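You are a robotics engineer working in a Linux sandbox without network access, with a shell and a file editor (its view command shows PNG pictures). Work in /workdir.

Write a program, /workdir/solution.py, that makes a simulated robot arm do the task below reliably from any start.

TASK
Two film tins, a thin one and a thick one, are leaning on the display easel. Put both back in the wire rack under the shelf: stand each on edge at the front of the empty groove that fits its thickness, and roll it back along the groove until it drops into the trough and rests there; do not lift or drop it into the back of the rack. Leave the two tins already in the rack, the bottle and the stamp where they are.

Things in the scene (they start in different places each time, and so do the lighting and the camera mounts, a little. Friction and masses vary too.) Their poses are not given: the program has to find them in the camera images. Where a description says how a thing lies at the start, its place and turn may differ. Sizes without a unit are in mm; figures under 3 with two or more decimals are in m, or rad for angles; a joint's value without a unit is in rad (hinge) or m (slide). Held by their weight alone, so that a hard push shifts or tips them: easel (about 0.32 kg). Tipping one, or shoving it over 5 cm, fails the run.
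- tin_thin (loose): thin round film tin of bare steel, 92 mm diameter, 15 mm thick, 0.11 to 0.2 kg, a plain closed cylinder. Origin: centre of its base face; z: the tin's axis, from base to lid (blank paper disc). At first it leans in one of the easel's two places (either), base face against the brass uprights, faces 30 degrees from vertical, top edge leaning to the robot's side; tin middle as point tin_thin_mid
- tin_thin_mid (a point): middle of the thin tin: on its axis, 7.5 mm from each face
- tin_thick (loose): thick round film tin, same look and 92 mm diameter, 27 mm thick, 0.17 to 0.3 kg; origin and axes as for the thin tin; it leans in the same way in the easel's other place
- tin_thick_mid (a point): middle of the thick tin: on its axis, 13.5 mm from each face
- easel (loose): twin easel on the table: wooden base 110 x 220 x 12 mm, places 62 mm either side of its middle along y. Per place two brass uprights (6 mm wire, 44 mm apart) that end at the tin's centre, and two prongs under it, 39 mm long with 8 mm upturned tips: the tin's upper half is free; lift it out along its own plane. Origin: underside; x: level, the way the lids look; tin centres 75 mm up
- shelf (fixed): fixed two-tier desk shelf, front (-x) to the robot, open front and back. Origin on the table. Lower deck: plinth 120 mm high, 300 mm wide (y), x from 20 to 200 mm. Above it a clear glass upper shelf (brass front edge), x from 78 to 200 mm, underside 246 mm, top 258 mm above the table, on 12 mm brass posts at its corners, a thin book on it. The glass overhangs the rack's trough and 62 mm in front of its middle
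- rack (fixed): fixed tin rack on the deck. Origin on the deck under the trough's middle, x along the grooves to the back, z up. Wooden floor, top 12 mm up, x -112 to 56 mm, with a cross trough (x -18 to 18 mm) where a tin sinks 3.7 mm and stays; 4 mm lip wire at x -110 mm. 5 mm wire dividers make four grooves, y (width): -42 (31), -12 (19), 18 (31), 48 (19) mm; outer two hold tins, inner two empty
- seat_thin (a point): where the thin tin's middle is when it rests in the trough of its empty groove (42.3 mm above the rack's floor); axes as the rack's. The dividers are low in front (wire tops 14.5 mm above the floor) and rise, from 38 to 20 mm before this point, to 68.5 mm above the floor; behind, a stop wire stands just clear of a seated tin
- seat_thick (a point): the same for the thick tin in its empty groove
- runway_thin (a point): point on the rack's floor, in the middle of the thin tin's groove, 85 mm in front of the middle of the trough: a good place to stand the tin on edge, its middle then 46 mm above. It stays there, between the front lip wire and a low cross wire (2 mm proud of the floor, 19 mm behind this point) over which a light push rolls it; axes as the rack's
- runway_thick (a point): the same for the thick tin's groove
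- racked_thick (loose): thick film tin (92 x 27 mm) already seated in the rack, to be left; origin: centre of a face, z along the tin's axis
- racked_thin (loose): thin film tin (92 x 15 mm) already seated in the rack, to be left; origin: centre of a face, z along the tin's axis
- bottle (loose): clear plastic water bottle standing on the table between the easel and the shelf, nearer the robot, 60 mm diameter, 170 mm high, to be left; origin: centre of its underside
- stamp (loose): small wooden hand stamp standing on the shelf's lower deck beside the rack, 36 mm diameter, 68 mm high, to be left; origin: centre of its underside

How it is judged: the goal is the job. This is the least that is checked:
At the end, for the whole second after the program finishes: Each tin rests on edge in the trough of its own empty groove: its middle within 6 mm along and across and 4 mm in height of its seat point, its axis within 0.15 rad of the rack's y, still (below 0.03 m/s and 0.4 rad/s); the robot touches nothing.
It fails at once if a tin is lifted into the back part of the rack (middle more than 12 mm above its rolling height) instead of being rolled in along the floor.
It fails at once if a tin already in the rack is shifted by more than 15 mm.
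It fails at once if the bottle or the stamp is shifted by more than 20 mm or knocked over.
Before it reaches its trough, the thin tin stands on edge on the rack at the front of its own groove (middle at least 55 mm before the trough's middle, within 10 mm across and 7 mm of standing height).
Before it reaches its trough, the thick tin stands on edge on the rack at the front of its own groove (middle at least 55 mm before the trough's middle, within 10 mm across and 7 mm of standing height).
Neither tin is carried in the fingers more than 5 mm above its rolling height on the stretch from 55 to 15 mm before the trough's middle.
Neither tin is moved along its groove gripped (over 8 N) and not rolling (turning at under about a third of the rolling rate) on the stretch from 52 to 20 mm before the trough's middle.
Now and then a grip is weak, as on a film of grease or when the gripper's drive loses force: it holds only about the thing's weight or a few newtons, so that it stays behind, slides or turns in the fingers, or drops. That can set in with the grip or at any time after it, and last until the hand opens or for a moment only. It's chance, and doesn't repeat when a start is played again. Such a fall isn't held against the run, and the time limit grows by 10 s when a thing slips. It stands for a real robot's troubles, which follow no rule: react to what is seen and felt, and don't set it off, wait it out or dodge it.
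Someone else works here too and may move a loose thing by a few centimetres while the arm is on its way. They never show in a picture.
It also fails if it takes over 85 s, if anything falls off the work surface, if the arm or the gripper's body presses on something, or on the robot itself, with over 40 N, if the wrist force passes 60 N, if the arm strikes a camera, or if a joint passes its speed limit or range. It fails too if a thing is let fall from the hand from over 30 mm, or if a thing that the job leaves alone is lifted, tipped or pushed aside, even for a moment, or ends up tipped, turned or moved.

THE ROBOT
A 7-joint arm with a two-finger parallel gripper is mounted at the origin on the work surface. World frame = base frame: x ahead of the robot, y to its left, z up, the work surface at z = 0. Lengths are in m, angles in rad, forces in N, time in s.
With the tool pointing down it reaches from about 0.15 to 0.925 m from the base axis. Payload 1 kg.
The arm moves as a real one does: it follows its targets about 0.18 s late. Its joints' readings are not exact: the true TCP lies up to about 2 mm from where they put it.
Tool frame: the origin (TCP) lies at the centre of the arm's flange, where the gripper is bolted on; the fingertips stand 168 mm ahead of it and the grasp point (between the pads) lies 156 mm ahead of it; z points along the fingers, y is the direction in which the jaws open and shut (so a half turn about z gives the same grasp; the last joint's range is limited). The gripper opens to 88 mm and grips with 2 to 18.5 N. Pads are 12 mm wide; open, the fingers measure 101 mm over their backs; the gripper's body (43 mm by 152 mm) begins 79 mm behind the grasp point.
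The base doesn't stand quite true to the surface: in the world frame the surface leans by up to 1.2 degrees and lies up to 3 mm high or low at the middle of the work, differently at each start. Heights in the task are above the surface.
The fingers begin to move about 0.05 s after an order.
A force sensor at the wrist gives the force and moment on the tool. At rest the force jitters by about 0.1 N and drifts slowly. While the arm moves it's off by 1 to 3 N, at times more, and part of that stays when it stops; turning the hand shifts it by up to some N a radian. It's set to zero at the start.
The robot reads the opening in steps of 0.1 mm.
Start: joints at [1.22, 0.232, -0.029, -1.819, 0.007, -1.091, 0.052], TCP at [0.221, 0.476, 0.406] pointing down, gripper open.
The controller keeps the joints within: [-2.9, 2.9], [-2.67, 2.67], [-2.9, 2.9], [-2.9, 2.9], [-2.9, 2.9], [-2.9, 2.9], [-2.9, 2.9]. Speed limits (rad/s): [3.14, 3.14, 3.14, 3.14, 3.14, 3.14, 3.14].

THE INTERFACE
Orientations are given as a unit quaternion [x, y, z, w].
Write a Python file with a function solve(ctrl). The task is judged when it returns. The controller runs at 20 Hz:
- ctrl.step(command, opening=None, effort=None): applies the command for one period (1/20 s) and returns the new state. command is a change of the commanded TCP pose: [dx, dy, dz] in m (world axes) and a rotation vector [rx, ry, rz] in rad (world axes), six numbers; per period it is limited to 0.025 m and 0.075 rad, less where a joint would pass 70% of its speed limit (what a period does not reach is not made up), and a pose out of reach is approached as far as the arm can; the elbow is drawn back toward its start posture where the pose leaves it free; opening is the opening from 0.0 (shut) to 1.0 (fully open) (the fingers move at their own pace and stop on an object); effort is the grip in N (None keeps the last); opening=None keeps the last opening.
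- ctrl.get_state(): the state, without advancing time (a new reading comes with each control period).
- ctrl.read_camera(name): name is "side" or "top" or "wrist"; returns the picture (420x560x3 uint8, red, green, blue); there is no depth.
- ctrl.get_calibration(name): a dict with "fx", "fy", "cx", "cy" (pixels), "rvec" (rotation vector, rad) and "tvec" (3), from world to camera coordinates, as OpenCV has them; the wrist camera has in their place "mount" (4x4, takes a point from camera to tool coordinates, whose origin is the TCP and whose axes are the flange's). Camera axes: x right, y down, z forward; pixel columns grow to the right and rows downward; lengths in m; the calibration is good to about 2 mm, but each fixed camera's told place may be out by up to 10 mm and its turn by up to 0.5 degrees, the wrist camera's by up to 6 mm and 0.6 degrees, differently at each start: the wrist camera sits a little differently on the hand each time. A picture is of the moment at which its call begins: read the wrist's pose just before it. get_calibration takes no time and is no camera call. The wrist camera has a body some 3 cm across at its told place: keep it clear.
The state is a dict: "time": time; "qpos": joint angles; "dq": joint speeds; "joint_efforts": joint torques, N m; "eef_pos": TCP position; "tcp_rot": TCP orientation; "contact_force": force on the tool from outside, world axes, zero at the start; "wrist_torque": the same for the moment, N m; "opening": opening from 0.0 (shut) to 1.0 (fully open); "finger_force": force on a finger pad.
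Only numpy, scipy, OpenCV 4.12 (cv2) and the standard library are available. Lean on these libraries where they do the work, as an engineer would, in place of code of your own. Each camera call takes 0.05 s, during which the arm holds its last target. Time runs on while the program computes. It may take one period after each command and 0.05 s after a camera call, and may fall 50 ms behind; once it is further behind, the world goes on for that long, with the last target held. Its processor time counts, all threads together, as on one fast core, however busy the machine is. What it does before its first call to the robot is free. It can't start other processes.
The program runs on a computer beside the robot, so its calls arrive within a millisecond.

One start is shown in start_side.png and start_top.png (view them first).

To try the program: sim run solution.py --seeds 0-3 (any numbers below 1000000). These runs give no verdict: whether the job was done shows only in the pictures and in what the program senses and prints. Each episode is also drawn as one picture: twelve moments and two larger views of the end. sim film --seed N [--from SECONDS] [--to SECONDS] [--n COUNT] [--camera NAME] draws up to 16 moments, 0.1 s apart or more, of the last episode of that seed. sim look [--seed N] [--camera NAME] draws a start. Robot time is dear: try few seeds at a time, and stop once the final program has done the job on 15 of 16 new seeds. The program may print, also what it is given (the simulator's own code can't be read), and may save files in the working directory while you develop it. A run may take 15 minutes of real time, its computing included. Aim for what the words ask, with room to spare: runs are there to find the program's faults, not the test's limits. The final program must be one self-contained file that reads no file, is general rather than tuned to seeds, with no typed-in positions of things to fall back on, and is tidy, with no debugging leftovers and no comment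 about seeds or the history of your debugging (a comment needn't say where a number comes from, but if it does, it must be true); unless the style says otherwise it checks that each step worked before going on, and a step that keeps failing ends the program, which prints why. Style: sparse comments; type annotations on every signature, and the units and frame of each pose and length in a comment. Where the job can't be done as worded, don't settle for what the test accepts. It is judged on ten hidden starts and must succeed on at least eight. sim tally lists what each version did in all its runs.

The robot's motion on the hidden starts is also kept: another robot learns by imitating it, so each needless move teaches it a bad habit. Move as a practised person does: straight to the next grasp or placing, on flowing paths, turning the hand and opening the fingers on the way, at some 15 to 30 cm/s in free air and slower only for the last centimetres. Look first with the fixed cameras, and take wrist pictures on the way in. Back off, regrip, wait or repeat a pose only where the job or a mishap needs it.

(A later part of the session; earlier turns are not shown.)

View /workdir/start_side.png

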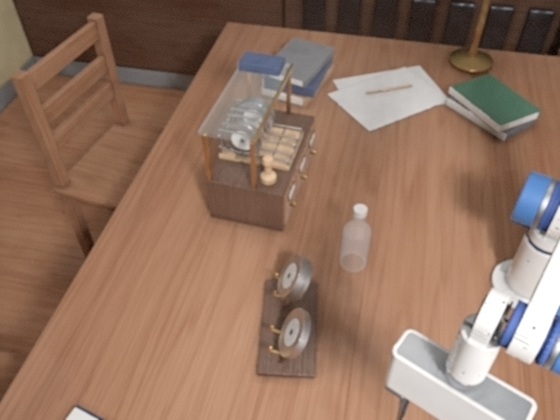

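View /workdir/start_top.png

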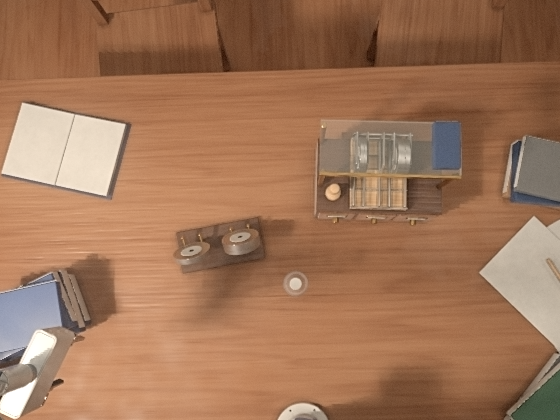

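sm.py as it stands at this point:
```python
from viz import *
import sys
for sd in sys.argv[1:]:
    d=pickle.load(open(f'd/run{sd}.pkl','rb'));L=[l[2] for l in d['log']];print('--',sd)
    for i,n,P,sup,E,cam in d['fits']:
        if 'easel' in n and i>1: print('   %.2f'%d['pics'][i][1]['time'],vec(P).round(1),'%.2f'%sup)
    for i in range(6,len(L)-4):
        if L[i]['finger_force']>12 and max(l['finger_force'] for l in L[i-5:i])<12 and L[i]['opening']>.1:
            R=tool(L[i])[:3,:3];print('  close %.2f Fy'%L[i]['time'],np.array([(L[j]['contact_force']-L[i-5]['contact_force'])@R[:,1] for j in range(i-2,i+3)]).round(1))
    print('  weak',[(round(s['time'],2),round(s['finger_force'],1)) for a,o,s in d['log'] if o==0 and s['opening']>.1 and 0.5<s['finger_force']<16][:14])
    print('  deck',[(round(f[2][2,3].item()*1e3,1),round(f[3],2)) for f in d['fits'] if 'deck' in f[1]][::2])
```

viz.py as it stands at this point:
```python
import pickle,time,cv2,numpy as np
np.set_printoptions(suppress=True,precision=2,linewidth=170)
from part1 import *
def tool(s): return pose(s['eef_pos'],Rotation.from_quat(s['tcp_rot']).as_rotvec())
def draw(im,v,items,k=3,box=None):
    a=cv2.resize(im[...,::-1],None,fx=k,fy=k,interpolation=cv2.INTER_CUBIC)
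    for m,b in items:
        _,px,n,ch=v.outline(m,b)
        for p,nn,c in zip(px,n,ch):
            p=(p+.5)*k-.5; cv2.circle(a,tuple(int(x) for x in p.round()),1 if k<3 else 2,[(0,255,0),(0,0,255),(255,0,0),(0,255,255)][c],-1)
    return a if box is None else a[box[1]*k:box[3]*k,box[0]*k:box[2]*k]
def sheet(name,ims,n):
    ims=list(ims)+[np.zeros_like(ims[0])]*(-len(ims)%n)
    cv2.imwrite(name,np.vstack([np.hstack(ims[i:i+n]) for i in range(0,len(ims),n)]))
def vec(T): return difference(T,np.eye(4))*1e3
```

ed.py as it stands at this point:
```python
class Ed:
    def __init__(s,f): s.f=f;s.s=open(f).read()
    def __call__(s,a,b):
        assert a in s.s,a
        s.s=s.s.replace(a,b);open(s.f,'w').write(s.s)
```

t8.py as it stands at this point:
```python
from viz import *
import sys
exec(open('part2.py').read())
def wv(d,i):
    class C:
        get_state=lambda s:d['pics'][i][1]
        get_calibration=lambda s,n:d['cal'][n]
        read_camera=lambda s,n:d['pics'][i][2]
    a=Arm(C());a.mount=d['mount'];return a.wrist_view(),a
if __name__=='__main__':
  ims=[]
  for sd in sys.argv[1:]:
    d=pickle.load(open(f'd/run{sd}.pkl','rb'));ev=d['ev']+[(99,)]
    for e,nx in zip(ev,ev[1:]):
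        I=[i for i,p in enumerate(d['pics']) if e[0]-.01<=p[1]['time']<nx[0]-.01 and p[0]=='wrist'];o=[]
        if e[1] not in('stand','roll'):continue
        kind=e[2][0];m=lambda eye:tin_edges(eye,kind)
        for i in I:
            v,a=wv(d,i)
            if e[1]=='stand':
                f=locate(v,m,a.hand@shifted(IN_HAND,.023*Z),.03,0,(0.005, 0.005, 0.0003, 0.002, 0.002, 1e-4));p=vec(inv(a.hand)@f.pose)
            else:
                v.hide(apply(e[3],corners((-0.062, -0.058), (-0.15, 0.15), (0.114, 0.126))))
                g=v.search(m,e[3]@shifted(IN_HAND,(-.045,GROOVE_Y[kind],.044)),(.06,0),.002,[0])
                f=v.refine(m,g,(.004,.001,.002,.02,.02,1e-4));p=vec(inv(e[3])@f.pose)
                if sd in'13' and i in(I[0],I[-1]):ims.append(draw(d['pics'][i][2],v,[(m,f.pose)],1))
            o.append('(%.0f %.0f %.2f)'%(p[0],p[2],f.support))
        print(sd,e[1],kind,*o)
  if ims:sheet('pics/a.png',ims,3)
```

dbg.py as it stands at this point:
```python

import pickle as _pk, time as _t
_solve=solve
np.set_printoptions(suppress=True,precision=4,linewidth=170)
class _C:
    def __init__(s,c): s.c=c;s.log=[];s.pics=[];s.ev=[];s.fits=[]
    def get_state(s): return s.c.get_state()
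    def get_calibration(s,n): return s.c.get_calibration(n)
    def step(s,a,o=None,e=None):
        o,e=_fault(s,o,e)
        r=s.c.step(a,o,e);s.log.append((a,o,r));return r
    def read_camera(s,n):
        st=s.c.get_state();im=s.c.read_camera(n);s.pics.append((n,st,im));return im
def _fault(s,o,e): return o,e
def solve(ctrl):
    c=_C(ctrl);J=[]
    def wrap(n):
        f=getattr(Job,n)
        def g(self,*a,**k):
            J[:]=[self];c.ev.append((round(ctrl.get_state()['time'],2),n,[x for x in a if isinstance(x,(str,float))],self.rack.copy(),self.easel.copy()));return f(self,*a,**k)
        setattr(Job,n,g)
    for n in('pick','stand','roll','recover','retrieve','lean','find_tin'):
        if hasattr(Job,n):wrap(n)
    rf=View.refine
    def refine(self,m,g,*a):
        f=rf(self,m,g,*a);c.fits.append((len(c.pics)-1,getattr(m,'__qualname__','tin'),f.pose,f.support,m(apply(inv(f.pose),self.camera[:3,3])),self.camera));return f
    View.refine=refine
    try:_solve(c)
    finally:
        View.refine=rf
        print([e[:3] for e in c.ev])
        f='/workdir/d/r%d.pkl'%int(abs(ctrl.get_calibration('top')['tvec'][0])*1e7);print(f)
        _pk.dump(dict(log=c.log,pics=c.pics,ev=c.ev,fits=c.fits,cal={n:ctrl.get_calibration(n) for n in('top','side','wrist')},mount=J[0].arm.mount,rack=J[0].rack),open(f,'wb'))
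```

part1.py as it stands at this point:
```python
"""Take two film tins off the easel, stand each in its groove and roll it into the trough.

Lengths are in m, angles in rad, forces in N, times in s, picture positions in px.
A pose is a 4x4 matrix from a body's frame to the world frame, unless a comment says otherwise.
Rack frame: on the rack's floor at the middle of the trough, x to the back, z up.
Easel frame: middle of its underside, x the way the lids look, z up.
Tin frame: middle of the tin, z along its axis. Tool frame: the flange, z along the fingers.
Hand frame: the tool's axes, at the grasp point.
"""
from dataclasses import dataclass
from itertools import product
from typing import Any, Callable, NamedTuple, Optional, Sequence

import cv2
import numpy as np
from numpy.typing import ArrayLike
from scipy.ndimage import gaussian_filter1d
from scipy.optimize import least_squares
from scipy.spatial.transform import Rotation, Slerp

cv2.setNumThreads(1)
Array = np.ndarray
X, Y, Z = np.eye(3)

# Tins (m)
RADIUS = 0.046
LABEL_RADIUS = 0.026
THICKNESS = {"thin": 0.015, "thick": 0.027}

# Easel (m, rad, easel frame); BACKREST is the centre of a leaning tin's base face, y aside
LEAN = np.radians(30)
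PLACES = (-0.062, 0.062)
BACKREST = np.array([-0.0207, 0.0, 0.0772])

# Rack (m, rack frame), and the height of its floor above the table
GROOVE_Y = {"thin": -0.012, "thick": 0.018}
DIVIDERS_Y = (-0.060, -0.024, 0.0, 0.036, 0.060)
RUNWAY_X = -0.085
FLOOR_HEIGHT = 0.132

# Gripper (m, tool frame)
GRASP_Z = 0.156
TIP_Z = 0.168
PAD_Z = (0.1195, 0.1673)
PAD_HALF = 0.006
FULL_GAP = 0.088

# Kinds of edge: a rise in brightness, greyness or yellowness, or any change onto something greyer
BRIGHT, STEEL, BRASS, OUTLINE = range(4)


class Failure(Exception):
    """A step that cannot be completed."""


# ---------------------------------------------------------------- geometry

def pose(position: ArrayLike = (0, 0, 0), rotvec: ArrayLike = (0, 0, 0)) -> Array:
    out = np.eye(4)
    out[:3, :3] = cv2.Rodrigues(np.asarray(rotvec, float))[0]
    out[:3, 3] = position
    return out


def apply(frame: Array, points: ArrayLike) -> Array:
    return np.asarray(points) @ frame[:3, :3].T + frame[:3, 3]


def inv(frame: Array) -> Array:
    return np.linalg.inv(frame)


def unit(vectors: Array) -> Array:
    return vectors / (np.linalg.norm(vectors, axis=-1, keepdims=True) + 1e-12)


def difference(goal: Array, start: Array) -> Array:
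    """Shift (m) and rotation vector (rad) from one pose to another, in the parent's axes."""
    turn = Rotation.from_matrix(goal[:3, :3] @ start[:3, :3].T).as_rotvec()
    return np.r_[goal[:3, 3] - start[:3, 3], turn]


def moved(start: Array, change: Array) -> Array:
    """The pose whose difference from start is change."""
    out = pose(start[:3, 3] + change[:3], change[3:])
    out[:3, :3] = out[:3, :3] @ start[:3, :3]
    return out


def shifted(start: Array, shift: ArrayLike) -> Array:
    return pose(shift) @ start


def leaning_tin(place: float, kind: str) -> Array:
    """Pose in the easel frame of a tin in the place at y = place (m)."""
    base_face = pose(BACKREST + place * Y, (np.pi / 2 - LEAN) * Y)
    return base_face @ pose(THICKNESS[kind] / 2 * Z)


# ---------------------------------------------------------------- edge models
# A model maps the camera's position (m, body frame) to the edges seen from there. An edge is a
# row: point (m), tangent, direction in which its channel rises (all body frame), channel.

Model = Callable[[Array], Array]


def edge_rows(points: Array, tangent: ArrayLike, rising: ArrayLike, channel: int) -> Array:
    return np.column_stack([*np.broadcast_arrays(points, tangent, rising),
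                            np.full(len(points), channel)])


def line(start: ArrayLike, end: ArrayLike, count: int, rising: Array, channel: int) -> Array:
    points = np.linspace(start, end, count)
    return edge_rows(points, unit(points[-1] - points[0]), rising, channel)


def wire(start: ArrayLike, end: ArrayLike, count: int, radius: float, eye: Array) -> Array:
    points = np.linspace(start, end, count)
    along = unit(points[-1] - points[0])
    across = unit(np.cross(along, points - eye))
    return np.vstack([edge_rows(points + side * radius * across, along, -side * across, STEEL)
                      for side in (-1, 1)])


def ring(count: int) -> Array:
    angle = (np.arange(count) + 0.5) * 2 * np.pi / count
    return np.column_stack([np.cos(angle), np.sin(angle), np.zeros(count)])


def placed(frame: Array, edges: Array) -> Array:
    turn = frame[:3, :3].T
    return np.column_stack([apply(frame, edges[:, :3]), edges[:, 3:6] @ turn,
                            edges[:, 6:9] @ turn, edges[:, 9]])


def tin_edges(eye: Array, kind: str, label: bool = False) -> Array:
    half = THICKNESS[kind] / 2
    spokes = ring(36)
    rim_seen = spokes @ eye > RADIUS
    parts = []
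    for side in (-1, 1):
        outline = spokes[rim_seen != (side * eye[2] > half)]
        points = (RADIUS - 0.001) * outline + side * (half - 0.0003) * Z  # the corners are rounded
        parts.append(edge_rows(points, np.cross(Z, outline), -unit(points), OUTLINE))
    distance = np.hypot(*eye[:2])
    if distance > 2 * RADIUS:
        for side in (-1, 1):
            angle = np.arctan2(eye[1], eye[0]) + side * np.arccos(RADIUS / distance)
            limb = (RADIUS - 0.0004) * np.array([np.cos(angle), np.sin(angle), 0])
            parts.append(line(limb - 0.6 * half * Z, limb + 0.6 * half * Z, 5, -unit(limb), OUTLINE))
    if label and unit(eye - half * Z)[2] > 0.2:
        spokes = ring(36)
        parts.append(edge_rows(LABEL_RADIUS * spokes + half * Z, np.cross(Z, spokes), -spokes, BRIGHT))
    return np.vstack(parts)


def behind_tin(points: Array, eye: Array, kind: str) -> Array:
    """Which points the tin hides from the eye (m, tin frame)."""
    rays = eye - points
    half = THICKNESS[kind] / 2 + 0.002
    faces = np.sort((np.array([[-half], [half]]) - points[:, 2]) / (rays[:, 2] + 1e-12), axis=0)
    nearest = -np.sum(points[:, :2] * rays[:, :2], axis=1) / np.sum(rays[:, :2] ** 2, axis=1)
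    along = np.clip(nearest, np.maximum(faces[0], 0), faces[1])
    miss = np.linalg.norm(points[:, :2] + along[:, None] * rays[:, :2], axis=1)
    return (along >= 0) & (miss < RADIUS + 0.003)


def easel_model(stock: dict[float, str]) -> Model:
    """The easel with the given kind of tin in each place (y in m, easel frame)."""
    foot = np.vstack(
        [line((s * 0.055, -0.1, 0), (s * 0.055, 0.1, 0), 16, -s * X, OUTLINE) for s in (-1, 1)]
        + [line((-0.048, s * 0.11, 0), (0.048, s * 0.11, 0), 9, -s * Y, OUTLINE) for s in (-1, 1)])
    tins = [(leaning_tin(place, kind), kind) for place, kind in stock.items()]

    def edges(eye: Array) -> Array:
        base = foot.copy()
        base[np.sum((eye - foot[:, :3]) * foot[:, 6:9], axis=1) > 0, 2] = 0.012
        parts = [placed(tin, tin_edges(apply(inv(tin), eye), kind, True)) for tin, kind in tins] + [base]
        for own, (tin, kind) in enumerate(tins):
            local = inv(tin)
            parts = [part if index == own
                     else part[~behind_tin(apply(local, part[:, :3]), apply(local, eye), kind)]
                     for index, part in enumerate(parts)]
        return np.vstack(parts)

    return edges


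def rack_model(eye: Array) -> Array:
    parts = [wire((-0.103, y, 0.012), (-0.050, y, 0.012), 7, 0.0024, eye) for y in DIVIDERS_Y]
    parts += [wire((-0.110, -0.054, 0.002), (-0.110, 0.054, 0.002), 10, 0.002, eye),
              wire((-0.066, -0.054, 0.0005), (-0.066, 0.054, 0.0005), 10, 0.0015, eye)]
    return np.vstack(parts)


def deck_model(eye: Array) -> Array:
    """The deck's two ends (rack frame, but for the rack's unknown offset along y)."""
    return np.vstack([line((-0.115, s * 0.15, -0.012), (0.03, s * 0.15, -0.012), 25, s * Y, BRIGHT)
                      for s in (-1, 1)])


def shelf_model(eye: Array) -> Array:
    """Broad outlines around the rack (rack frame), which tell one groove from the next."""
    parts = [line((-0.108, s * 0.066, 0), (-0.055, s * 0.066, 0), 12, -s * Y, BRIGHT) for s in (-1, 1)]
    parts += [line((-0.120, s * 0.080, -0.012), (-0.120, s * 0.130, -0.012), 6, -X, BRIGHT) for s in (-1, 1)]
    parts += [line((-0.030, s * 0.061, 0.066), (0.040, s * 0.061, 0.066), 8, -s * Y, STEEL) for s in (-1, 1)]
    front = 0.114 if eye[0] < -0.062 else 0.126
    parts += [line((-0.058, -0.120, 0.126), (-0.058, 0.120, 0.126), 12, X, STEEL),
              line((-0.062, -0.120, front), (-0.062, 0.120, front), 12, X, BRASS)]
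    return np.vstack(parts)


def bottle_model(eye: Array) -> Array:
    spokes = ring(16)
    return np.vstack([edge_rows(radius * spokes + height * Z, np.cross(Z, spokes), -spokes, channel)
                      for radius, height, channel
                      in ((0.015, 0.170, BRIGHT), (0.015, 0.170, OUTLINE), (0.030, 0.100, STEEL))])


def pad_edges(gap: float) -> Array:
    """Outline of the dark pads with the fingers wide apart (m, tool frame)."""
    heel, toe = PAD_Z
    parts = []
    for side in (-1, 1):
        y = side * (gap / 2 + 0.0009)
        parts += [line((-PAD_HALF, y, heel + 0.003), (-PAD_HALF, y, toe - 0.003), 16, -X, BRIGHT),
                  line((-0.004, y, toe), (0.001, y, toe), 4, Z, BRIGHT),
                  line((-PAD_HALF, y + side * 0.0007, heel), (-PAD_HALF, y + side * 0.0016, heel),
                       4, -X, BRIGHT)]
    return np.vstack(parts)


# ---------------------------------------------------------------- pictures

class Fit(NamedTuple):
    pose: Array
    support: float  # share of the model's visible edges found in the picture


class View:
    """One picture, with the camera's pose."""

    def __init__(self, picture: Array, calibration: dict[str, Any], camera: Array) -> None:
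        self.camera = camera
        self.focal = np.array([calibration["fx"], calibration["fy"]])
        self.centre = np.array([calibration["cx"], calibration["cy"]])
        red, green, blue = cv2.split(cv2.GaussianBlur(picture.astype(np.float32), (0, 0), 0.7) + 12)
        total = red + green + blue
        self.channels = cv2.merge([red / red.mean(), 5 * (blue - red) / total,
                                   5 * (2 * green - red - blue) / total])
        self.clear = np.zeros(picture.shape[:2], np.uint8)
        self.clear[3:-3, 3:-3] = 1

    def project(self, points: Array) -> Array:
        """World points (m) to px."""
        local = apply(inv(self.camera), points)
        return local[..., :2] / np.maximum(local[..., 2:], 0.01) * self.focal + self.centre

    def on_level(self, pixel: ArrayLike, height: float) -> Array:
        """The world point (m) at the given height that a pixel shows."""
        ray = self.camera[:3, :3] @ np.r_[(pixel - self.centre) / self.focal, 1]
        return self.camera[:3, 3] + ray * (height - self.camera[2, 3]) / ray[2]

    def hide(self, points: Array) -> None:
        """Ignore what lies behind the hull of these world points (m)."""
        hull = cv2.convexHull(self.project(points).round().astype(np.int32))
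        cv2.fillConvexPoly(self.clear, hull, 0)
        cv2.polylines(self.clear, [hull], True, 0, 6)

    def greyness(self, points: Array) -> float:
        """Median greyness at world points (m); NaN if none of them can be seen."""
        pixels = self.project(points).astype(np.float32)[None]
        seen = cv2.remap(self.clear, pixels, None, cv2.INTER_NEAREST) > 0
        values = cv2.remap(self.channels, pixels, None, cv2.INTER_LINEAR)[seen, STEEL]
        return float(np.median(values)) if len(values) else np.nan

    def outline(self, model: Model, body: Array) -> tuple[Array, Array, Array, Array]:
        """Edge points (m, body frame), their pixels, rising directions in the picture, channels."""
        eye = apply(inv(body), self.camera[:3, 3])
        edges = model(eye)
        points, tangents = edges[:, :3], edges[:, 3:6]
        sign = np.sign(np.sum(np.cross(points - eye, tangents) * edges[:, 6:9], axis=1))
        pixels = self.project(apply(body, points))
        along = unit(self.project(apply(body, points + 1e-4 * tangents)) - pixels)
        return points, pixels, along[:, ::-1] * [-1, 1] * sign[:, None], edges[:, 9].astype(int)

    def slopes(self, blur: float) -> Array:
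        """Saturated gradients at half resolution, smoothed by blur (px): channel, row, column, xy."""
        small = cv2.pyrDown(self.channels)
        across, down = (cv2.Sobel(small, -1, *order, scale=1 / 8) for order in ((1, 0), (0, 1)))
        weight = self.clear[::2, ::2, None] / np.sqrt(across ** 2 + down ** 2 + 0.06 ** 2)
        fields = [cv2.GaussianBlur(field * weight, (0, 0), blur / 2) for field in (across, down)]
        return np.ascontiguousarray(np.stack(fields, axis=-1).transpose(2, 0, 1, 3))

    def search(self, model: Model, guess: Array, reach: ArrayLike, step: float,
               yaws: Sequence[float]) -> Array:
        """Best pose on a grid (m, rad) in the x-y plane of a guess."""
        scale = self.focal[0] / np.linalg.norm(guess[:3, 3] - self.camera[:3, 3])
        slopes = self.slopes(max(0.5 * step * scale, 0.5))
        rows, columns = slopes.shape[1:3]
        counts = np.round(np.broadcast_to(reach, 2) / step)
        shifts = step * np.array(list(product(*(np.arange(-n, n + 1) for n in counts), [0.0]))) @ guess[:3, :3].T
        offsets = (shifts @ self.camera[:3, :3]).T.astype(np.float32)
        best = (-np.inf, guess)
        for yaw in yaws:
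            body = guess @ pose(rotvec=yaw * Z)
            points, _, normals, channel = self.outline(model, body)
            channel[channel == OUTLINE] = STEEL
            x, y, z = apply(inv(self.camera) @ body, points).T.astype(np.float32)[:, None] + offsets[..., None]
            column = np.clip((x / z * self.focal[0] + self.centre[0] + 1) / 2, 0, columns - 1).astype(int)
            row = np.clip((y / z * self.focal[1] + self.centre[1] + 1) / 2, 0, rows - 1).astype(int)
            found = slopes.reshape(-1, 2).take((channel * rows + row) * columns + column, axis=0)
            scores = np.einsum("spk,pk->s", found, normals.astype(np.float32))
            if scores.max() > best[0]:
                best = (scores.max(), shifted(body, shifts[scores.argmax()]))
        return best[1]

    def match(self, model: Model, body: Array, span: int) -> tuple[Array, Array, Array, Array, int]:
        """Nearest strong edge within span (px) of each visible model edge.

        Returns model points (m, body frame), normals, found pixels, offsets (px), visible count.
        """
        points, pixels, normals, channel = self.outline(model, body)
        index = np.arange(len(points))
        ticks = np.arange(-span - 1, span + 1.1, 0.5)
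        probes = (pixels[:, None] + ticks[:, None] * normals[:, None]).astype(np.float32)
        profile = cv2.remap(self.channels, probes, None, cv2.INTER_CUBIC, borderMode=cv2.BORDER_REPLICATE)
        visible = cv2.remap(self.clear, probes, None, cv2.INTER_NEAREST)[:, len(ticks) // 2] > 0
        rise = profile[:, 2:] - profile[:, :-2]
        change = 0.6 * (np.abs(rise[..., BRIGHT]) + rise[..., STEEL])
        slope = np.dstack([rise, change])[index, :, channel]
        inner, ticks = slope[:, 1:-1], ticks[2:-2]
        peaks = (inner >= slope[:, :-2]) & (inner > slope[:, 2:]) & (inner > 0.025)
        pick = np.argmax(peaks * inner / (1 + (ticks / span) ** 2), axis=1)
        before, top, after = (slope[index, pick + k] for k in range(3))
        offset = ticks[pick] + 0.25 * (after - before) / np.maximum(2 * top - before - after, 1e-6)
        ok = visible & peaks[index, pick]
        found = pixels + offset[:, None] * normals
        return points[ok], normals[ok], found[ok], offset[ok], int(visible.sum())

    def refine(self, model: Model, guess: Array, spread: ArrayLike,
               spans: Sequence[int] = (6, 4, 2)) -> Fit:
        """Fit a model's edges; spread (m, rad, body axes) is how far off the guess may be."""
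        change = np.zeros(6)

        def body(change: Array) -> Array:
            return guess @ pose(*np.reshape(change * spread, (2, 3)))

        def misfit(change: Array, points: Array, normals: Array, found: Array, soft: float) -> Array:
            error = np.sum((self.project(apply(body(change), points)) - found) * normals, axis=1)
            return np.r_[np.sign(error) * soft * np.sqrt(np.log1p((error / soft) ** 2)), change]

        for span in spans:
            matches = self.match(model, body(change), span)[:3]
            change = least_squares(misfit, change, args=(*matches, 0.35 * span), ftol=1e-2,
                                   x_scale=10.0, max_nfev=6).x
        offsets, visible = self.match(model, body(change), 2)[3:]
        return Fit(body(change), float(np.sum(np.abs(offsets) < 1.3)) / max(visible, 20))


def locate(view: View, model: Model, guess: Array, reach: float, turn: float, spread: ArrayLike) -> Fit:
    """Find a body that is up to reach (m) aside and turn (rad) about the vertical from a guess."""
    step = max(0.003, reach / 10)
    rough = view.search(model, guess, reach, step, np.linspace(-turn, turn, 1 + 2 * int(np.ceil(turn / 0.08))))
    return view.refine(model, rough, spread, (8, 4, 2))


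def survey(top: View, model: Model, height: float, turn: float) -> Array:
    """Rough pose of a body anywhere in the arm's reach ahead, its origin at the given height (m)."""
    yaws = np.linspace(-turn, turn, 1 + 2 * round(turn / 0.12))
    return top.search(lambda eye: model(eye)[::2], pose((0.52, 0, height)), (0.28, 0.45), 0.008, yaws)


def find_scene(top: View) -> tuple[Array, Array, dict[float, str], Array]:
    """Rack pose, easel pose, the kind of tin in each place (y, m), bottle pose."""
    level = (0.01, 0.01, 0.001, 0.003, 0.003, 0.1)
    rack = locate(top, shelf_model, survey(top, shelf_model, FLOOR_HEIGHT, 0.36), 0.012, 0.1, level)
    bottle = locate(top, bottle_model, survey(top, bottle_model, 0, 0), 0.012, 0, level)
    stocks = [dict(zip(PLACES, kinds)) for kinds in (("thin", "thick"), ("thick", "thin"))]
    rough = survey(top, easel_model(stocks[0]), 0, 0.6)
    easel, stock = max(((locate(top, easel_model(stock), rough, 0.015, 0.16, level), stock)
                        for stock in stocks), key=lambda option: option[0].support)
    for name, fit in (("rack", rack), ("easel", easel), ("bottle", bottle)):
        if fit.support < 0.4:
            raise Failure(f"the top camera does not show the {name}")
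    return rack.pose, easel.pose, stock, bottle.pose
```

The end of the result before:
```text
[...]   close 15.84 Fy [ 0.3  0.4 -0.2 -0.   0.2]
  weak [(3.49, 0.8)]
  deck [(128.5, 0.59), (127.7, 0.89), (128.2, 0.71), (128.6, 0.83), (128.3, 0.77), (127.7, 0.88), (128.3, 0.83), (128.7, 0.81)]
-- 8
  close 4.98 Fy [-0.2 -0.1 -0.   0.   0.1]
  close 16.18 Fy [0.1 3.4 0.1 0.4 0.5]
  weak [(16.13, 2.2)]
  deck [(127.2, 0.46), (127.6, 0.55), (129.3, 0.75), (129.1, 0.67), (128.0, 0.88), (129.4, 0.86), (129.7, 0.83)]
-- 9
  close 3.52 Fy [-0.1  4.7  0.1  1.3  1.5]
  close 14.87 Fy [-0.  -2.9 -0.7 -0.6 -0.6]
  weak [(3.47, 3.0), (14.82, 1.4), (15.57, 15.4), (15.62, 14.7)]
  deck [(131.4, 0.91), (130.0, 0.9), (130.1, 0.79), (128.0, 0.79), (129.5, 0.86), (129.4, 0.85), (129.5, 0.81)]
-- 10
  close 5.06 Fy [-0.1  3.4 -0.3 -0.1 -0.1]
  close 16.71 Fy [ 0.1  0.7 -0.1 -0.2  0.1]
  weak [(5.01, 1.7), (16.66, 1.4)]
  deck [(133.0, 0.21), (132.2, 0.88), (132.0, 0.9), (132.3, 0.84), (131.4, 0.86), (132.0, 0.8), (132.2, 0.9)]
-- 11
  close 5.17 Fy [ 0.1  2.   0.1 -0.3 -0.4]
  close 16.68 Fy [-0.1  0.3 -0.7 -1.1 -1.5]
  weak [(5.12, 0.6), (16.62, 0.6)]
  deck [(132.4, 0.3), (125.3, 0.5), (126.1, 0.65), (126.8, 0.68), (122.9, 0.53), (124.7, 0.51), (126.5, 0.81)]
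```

```bash
cd /workdir; python3 sm.py 3 7 10 | grep '^   \|--'; cat > t10.py <<'E'
from viz import *
ims=[]
for sd,ks in((3,(2,4,6)),(7,(2,4,6)),(10,(-7,-4,-1)),(9,(2,4,6))):
    d=pickle.load(open(f'd/run{sd}.pkl','rb'));F=[f for f in d['fits'] if 'easel' in f[1] and f[0]>1]
    for k in ks:
        f=F[k];im=d['pics'][f[0]][2];v=View(im,d['cal']['wrist'],f[5]);u,w=v.project(apply(f[2],f[4][f[4][:,2]>.02,:3].mean(0))).astype(int);u=np.clip(u,80,480);w=np.clip(w,140,280)
        ims.append(draw(im,v,[(lambda e:f[4],f[2])],3,(u-80,w-140,u+80,w+140)))
sheet('pics/a.png',[cv2.resize(a,None,fx=.7,fy=.7,interpolation=cv2.INTER_AREA) for a in ims],6)
E
python3 t10.py
```

View /workdir/pics/a.png

```text
-- 3
   1.32 [ 506.9  219.9    0.     0.7    1.8 -112.7] 0.65
   1.32 [ 506.9  220.1    0.     0.7    1.8 -112.6] 0.63
   1.62 [ 507.1  219.8   -0.     0.7    1.6 -112.9] 0.75
   1.73 [ 507.2  219.1   -0.     0.7    1.4 -114.1] 0.71
   2.02 [ 507.1  218.8   -0.     0.7    1.2 -113.9] 0.70
   2.17 [ 506.4  218.7   -0.     0.7    1.  -115.4] 0.63
   2.48 [ 505.   218.5   -0.     0.7    1.1 -115.9] 0.57
   2.48 [ 505.   218.5   -0.     0.7    1.  -115.6] 0.58
   12.38 [ 503.1  217.3   -1.1    0.7    1.  -104.9] 0.64
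   12.38 [501.1 217.6  -0.8   0.7   1.  -75.4] 0.53
   12.68 [503.5 218.2  -0.7   0.7   0.9 -99.1] 0.64
   12.82 [503.3 218.7  -1.1   0.7   0.8 -88.7] 0.58
   12.82 [503.4 218.6  -1.1   0.7   0.8 -91.6] 0.56
   13.12 [ 504.5  219.3   -0.5    0.7    0.7 -102.8] 0.67
   13.28 [ 504.2  219.7   -0.5    0.7    0.6 -103.1] 0.72
   13.57 [ 503.2  220.1   -0.5    0.8    0.4 -107. ] 0.68
-- 7
   1.34 [568.9 235.7   0.    0.9   0.3 243.4] 0.56
   1.34 [572.3 231.    0.    0.9   0.3 239.8] 0.54
   1.64 [570.8 236.    0.    0.9   0.3 244. ] 0.70
   1.74 [567.1 233.9   0.1   0.9   0.4 245.2] 0.74
   2.04 [566.5 233.3   0.1   0.9   0.5 245. ] 0.58
   2.04 [566.6 233.1   0.1   0.9   0.4 244.9] 0.58
   2.19 [567.1 231.7   0.1   0.9   0.4 247.2] 0.67
   2.49 [570.1 231.1   0.1   0.8   0.4 251.6] 0.45
   2.49 [571.  231.    0.    0.9   0.2 245.8] 0.61
   13.69 [565.4 235.4   0.    0.9   0.1 244.5] 0.54
   13.69 [564.5 237.6   0.1   1.    0.2 245.3] 0.69
   13.99 [564.9 236.9   2.    1.    0.  231.7] 0.66
   14.29 [565.8 236.3   2.    0.9  -0.1 233.3] 0.74
   14.44 [565.6 236.1   2.    1.   -0.2 231.3] 0.64
   14.74 [565.2 236.2   2.    1.   -0.2 230.4] 0.71
-- 10
   3.26 [ 548.8 -249.8   -3.5    0.3   -1.8  135.2] 0.77
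   3.26 [ 548.8 -249.9   -2.9    0.4   -1.8  134.1] 0.77
   3.56 [ 548.4 -249.5   -4.6    0.4   -1.8  130.4] 0.80
   3.71 [ 548.6 -249.4   -5.     0.4   -1.9  130. ] 0.79
   4.01 [ 549.4 -249.2   -5.     0.4   -1.9  131.8] 0.67
   14.81 [ 547.4 -249.    -7.3    0.5   -1.9  139.9] 0.78
   14.81 [ 547.4 -249.    -7.5    0.4   -1.9  139.9] 0.76
   14.91 [ 547.  -248.5   -7.4    0.5   -2.   139.4] 0.80
   15.21 [ 547.1 -248.8   -6.3    0.6   -1.9  135. ] 0.71
   15.36 [ 547.4 -249.6   -3.9    0.6   -2.   129.7] 0.72
   15.66 [ 548.  -248.3   -3.9    0.6   -2.   128.4] 0.46
   15.66 [ 547.4 -246.2   -3.9    0.7   -2.   130.1] 0.45
```

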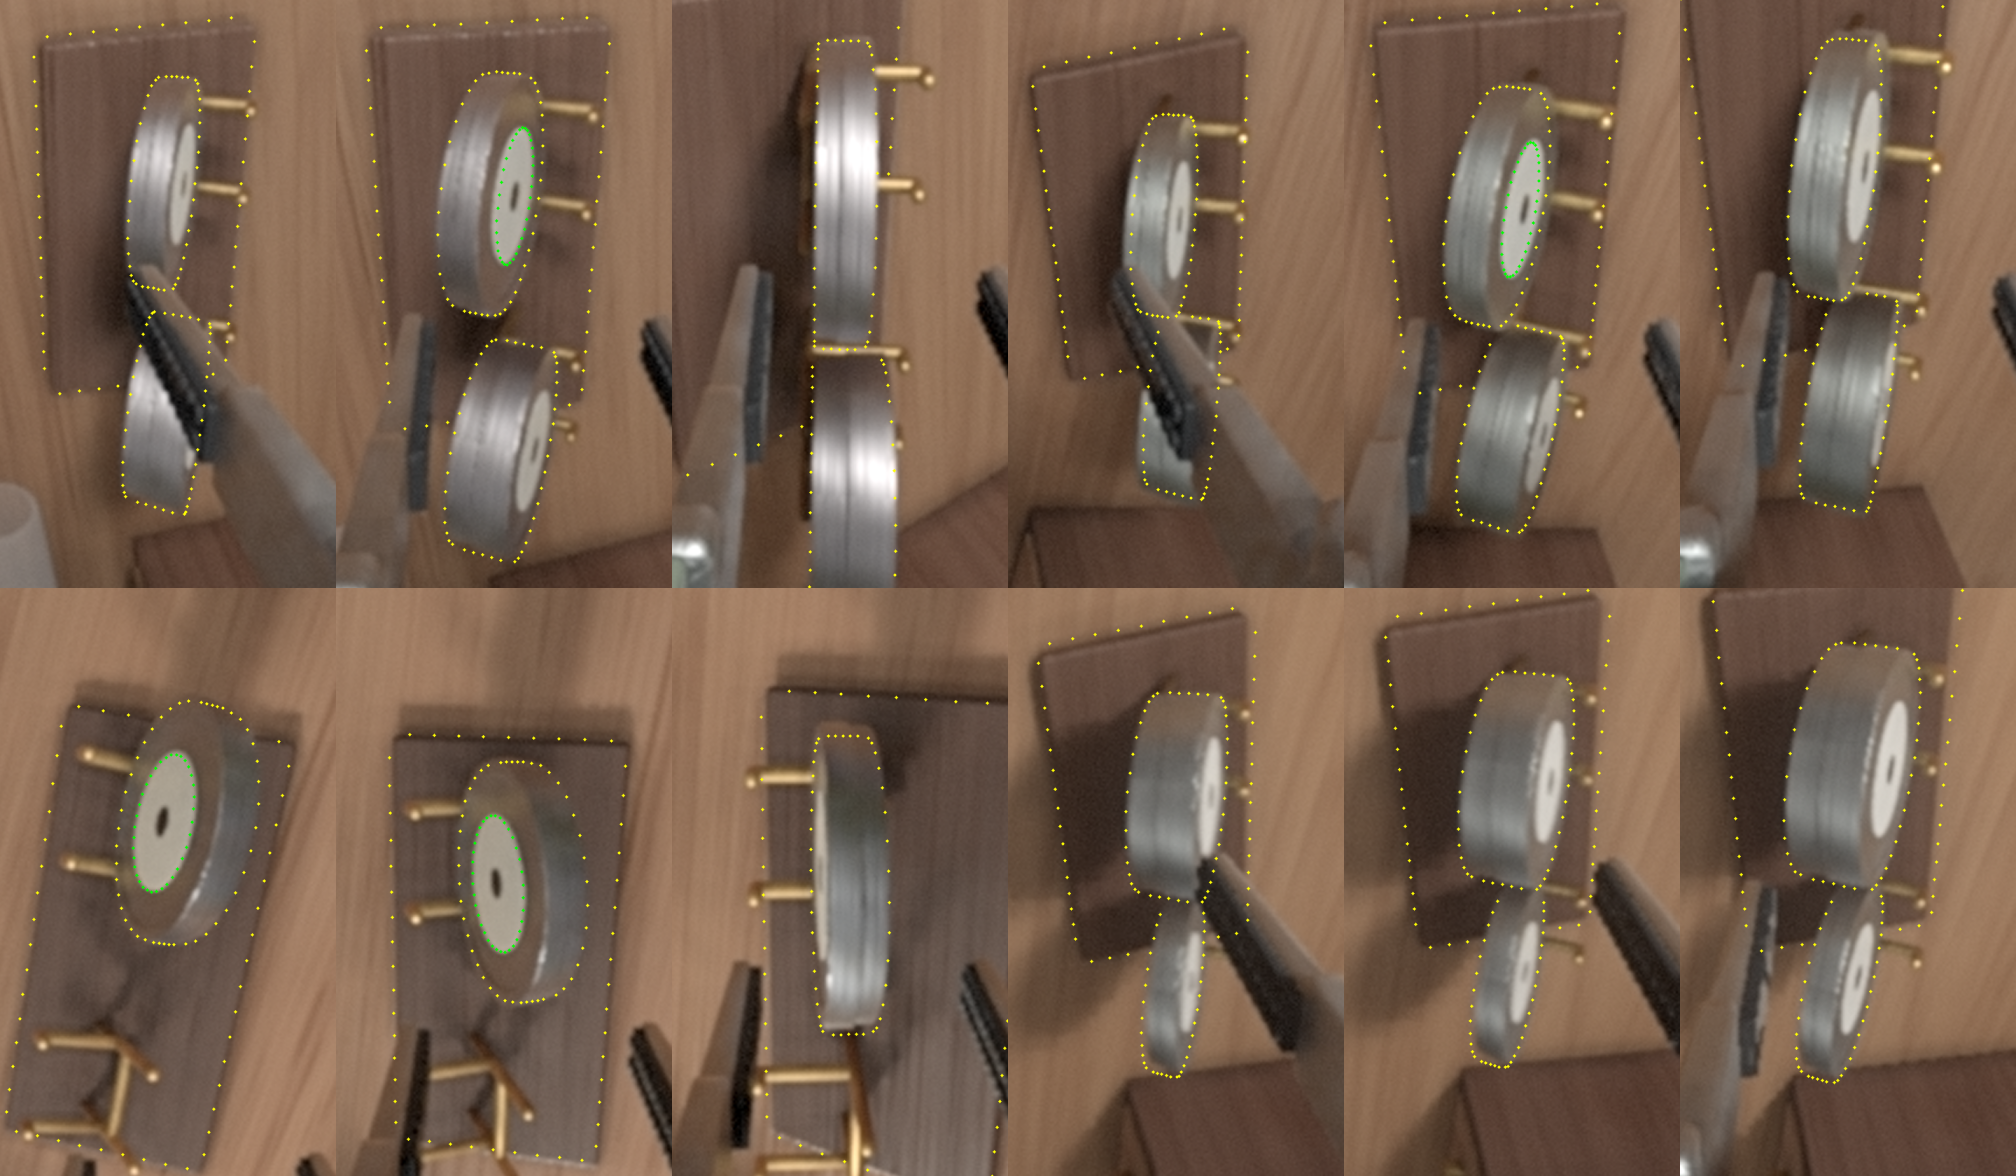

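```bash
cd /workdir; python3 - <<'E'
from ed import Ed
rep=Ed('part1.py')
s=rep.s;a=s.index("    def refine(");b=s.index("def locate(")
rep(s[a:b],'''
def refine(views: Sequence[View], model: Model, guess: Array, spread: ArrayLike,
           spans: Sequence[int] = (6, 4, 2)) -> Fit:
    """Fit a model's edges; spread (m, rad, body axes) is how far off the guess may be.

    The support is that in the last view.
    """
    change = np.zeros(6)

    def body(change: Array) -> Array:
        return guess @ pose(*np.reshape(change * spread, (2, 3)))

    def misfit(change: Array, matches: list[tuple[Array, ...]], soft: float) -> Array:
        frame = body(change)
        error = np.concatenate([np.sum((view.project(apply(frame, points)) - found) * normals, axis=1)
                                for view, (points, normals, found) in zip(views, matches)])
        return np.r_[np.sign(error) * soft * np.sqrt(np.log1p((error / soft) ** 2)), change]

    for span in spans:
        matches = [view.match(model, body(change), span)[:3] for view in views]
        change = least_squares(misfit, change, args=(matches, 0.35 * span), ftol=1e-2,
                               x_scale=10.0, max_nfev=6).x
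    return Fit(body(change), views[-1].support(model, body(change)))


''')
rep('''int(visible.sum())

''','''int(visible.sum())

    def support(self, model: Model, body: Array) -> float:
        offsets, visible = self.match(model, body, 2)[3:]
        return len(offsets) / max(visible, 20)

''')
rep("return view.refine(model, rough,","return refine([view], model, rough,")
rep("[2] > 0.2:","[2] > 0.1:")
rep("        self.camera = camera\n","        self.camera = camera\n        self.from_world = inv(camera)\n")
rep("inv(self.camera)","self.from_world")
rep=Ed('part2.py');rep("view.refine(","refine([view], ")
rep=Ed('dbg.py')
rep("""    rf=View.refine
    def refine(self,m,g,*a):
        f=rf(self,m,g,*a);""","""    rf=globals()['refine']
    def refine(vs,m,g,*a):
        self=vs[-1];f=rf(vs,m,g,*a);""")
rep("View.refine=refine","globals()['refine']=refine");rep("View.refine=rf","globals()['refine']=rf")
E
cat > t11.py <<'E'
from t8 import *
land={3:(50.5,52.8),7:(38.4,48.2),8:(46.9,49),9:(51.4,49.5),10:(44.1,46.7),11:(48.6,49.1),0:(43.9,41.6),1:(40.5,36),2:(48,39.1),4:(45.5,40.1),5:(41.1,43.6),6:(46.5,43.8)}
R=[]
for sd in land:
    d=pickle.load(open(f'd/run{sd}.pkl','rb'));ev=d['ev'];stock={ev[0][2][0]:ev[1][2][0],ev[3][2][0]:ev[4][2][0]}
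    for j in(0,1):
        e,nx=ev[3*j],ev[3*j+1];pl=e[2][0];sc=[s for a,o,s in d['log'] if s['time']>e[0]+1 and s['finger_force']>15 and s['opening']>.1][1]
        V=[wv(d,i)[0] for i in sorted({f[0] for f in d['fits'] if 'easel' in f[1] and f[0]>1 and e[0]<d['pics'][f[0]][1]['time']<nx[0]})]
        m=easel_model(stock);o=[];ex=''
        for vs,tl in((V[-1:],5e-4),(V[-4:],5e-4),(V,5e-4),(V,3e-3),(V[:-1],5e-4)):
            t=time.process_time();f=refine(vs,m,nx[4],(.005,.005,.005,tl,tl,.03));t=time.process_time()-t;p=vec(inv(tool(sc)@pose(.164*Z))@f.pose@leaning_tin(pl,stock[pl]))[:3]
            o.append(land[sd][j]-46+(AT_RACK[:3,:3]@p)[2])
            if vs is V and tl<1e-3: ex=(p.round(1),vec(f.pose)[[0,1,2,5]].round(1),np.array([v.support(m,f.pose) for v in V]),round(V[-1].support(m,shifted(f.pose,(0,.02,0))),2),round(t,3))
        R.append(o);print(sd,np.round(o,1),*ex);del stock[pl]
print(np.median(R,0),np.std(R,0))
E
OMP_NUM_THREADS=1 python3 t11.py
```

```text
3 [5.1 2.4 2.8 3.3 3.6] [ 1.8 -0.2  2.9] [ 507.4  218.1   -2.2 -112.6] [0.88 0.95 0.96 0.92 0.93 0.91] 0.43 0.032
3 [3.9 3.2 3.9 3.9 4.3] [-0.7 -1.1  3. ] [ 504.6  218.6   -2.8 -110. ] [0.73 0.8  0.72 0.83 0.92 0.91] 0.17 0.025
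7 [-8.6  1.4  1.9 -2.7  2.8] [ 6.1 -0.8 -7.5] [565.5 236.6   4.9 242.1] [0.79 0.92 0.91 0.94 0.97 0.89] 0.29 0.04
7 [0.5 2.5 2.9 2.8 3.2] [-0.1 -0.8 -0.9] [564.7 236.9   3.  226.4] [0.72 0.87 0.88 0.92 0.91] 0.19 0.018
8 [2.6 1.7 1.7 1.6 1.6] [ 0.5 -0.1 -0.6] [ 561.2 -163.6   -2.2  -33.5] [0.9  0.89 0.93 0.93] 0.56 0.021
8 [-3.9  2.1  1.8  1.2  2.1] [-0.2 -0.1  1.3] [ 559.4 -164.1   -1.4  -23.7] [0.9  0.93 0.84 0.83 0.81] 0.52 0.018
9 [-1.2 -0.4 -0.3 -0.2 -0.1] [ 1.6 -0.2  7.4] [550.7 242.5  -6.  215.5] [0.84 0.87 0.92 0.91 0.9  0.84] 0.12 0.031
9 [2.3 5.8 6.8 6.8 6.9] [ 1.  -1.4 -3.3] [546.2 244.6  -3.3 226.1] [0.9  0.93 0.92 0.91 0.83 0.68] 0.19 0.023
10 [-4.4 -0.2 -0.2 -0.1 -0.3] [ 0.8  0.8 -1.6] [ 548.6 -249.5   -4.4  130. ] [0.93 0.95 0.95 0.92] 0.3 0.022
10 [-6.3 -0.3 -0.5 -1.2 -0.7] [0.  0.7 1.4] [ 547.  -248.9   -5.3  138.7] [0.9  0.93 0.9  0.87 0.79] 0.34 0.02
11 [1.8 2.1 2.1 1.7 2.8] [0.3 0.2 0.7] [ 475.4 -202.    -3.2 -156.2] [0.93 0.96 0.9  0.89] 0.34 0.025
11 [-0.9  3.3  3.5  3.5  4.3] [ 0.8 -0.  -0. ] [ 472.6 -202.5   -2.3 -145.8] [0.92 0.91 0.94 0.93 0.91] 0.42 0.021
0 [-0.   0.9  0.6  0.3  0.7] [ 0.5  1.2 -2.8] [ 509.6 -180.9   -1.9  116.8] [0.94 0.95 0.94 0.94 0.98] 0.32 0.029
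0 [-2.9  0.4  0.4 -0.1  0.8] [ 4.5  0.5 -3. ] [ 508.  -179.5   -1.6  125.4] [0.96 0.94 0.94 0.92] 0.35 0.02
1 [-5.  -2.1 -1.5 -1.5 -1.6] [ 2.2 -1.7 -3.4] [ 558.4  242.7   -4.9 -116.6] [0.65 0.88 0.87 0.83 0.83 0.79] 0.23 0.031
1 [-10.4   1.4   1.5   1.3   1.2] [  4.8  -2.  -10.5] [ 556.3  245.    -4.  -115.6] [0.88 0.9  0.93 0.84 0.78] 0.29 0.025
2 [2.5 2.6 2.6 2.6 2.6] [ 0.1  1.1 -0.6] [ 531.9 -171.2   -4.2 -188.3] [0.86 0.92 0.91 0.86] 0.3 0.024
2 [-6.4  2.7  2.5  2.4  2.9] [ 6.7  0.1 -7.1] [ 531.7 -170.8   -4.7 -191.5] [0.95 0.94 0.89 0.91 0.85] 0.33 0.027
4 [0.1 1.  1.  1.1 1.2] [ 0.   1.  -1.7] [ 552.  -262.     1.1 -227.1] [0.85 0.91 0.9  0.87] 0.26 0.025
4 [-5.   0.   0.4  0.2  0.7] [ 4.6  0.2 -4.7] [ 549.9 -260.7    1.4 -219.3] [0.89 0.89 0.8  0.81 0.72] 0.37 0.024
5 [-1.  -2.6 -2.5 -2.6 -3.6] [ 1.6 -1.5 -1.9] [ 564.6  192.1    2.3 -383.5] [0.86 0.93 0.93 0.94 0.92] 0.19 0.029
5 [-0.3  3.8  4.1  4.1  3.7] [ 2.2 -2.5 -6.2] [ 564.3  191.7    0.4 -376.5] [0.85 0.94 0.92 0.9  0.95 0.85] 0.1 0.028
6 [0.8 1.8 1.6 1.6 1.7] [ 0.   1.3 -1.3] [ 488.1 -166.8    0.5   12.6] [0.89 0.91 0.88 0.87 0.89] 0.5 0.03
6 [-0.7  2.7  2.4  2.4  2.3] [ 5.1  0.7 -2.4] [ 486.8 -166.2    0.6   14.6] [0.93 0.89 0.82 0.87 0.84] 0.52 0.023
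[-0.78  1.76  1.75  1.41  1.85] [3.89 1.82 1.94 2.18 2.15]
```

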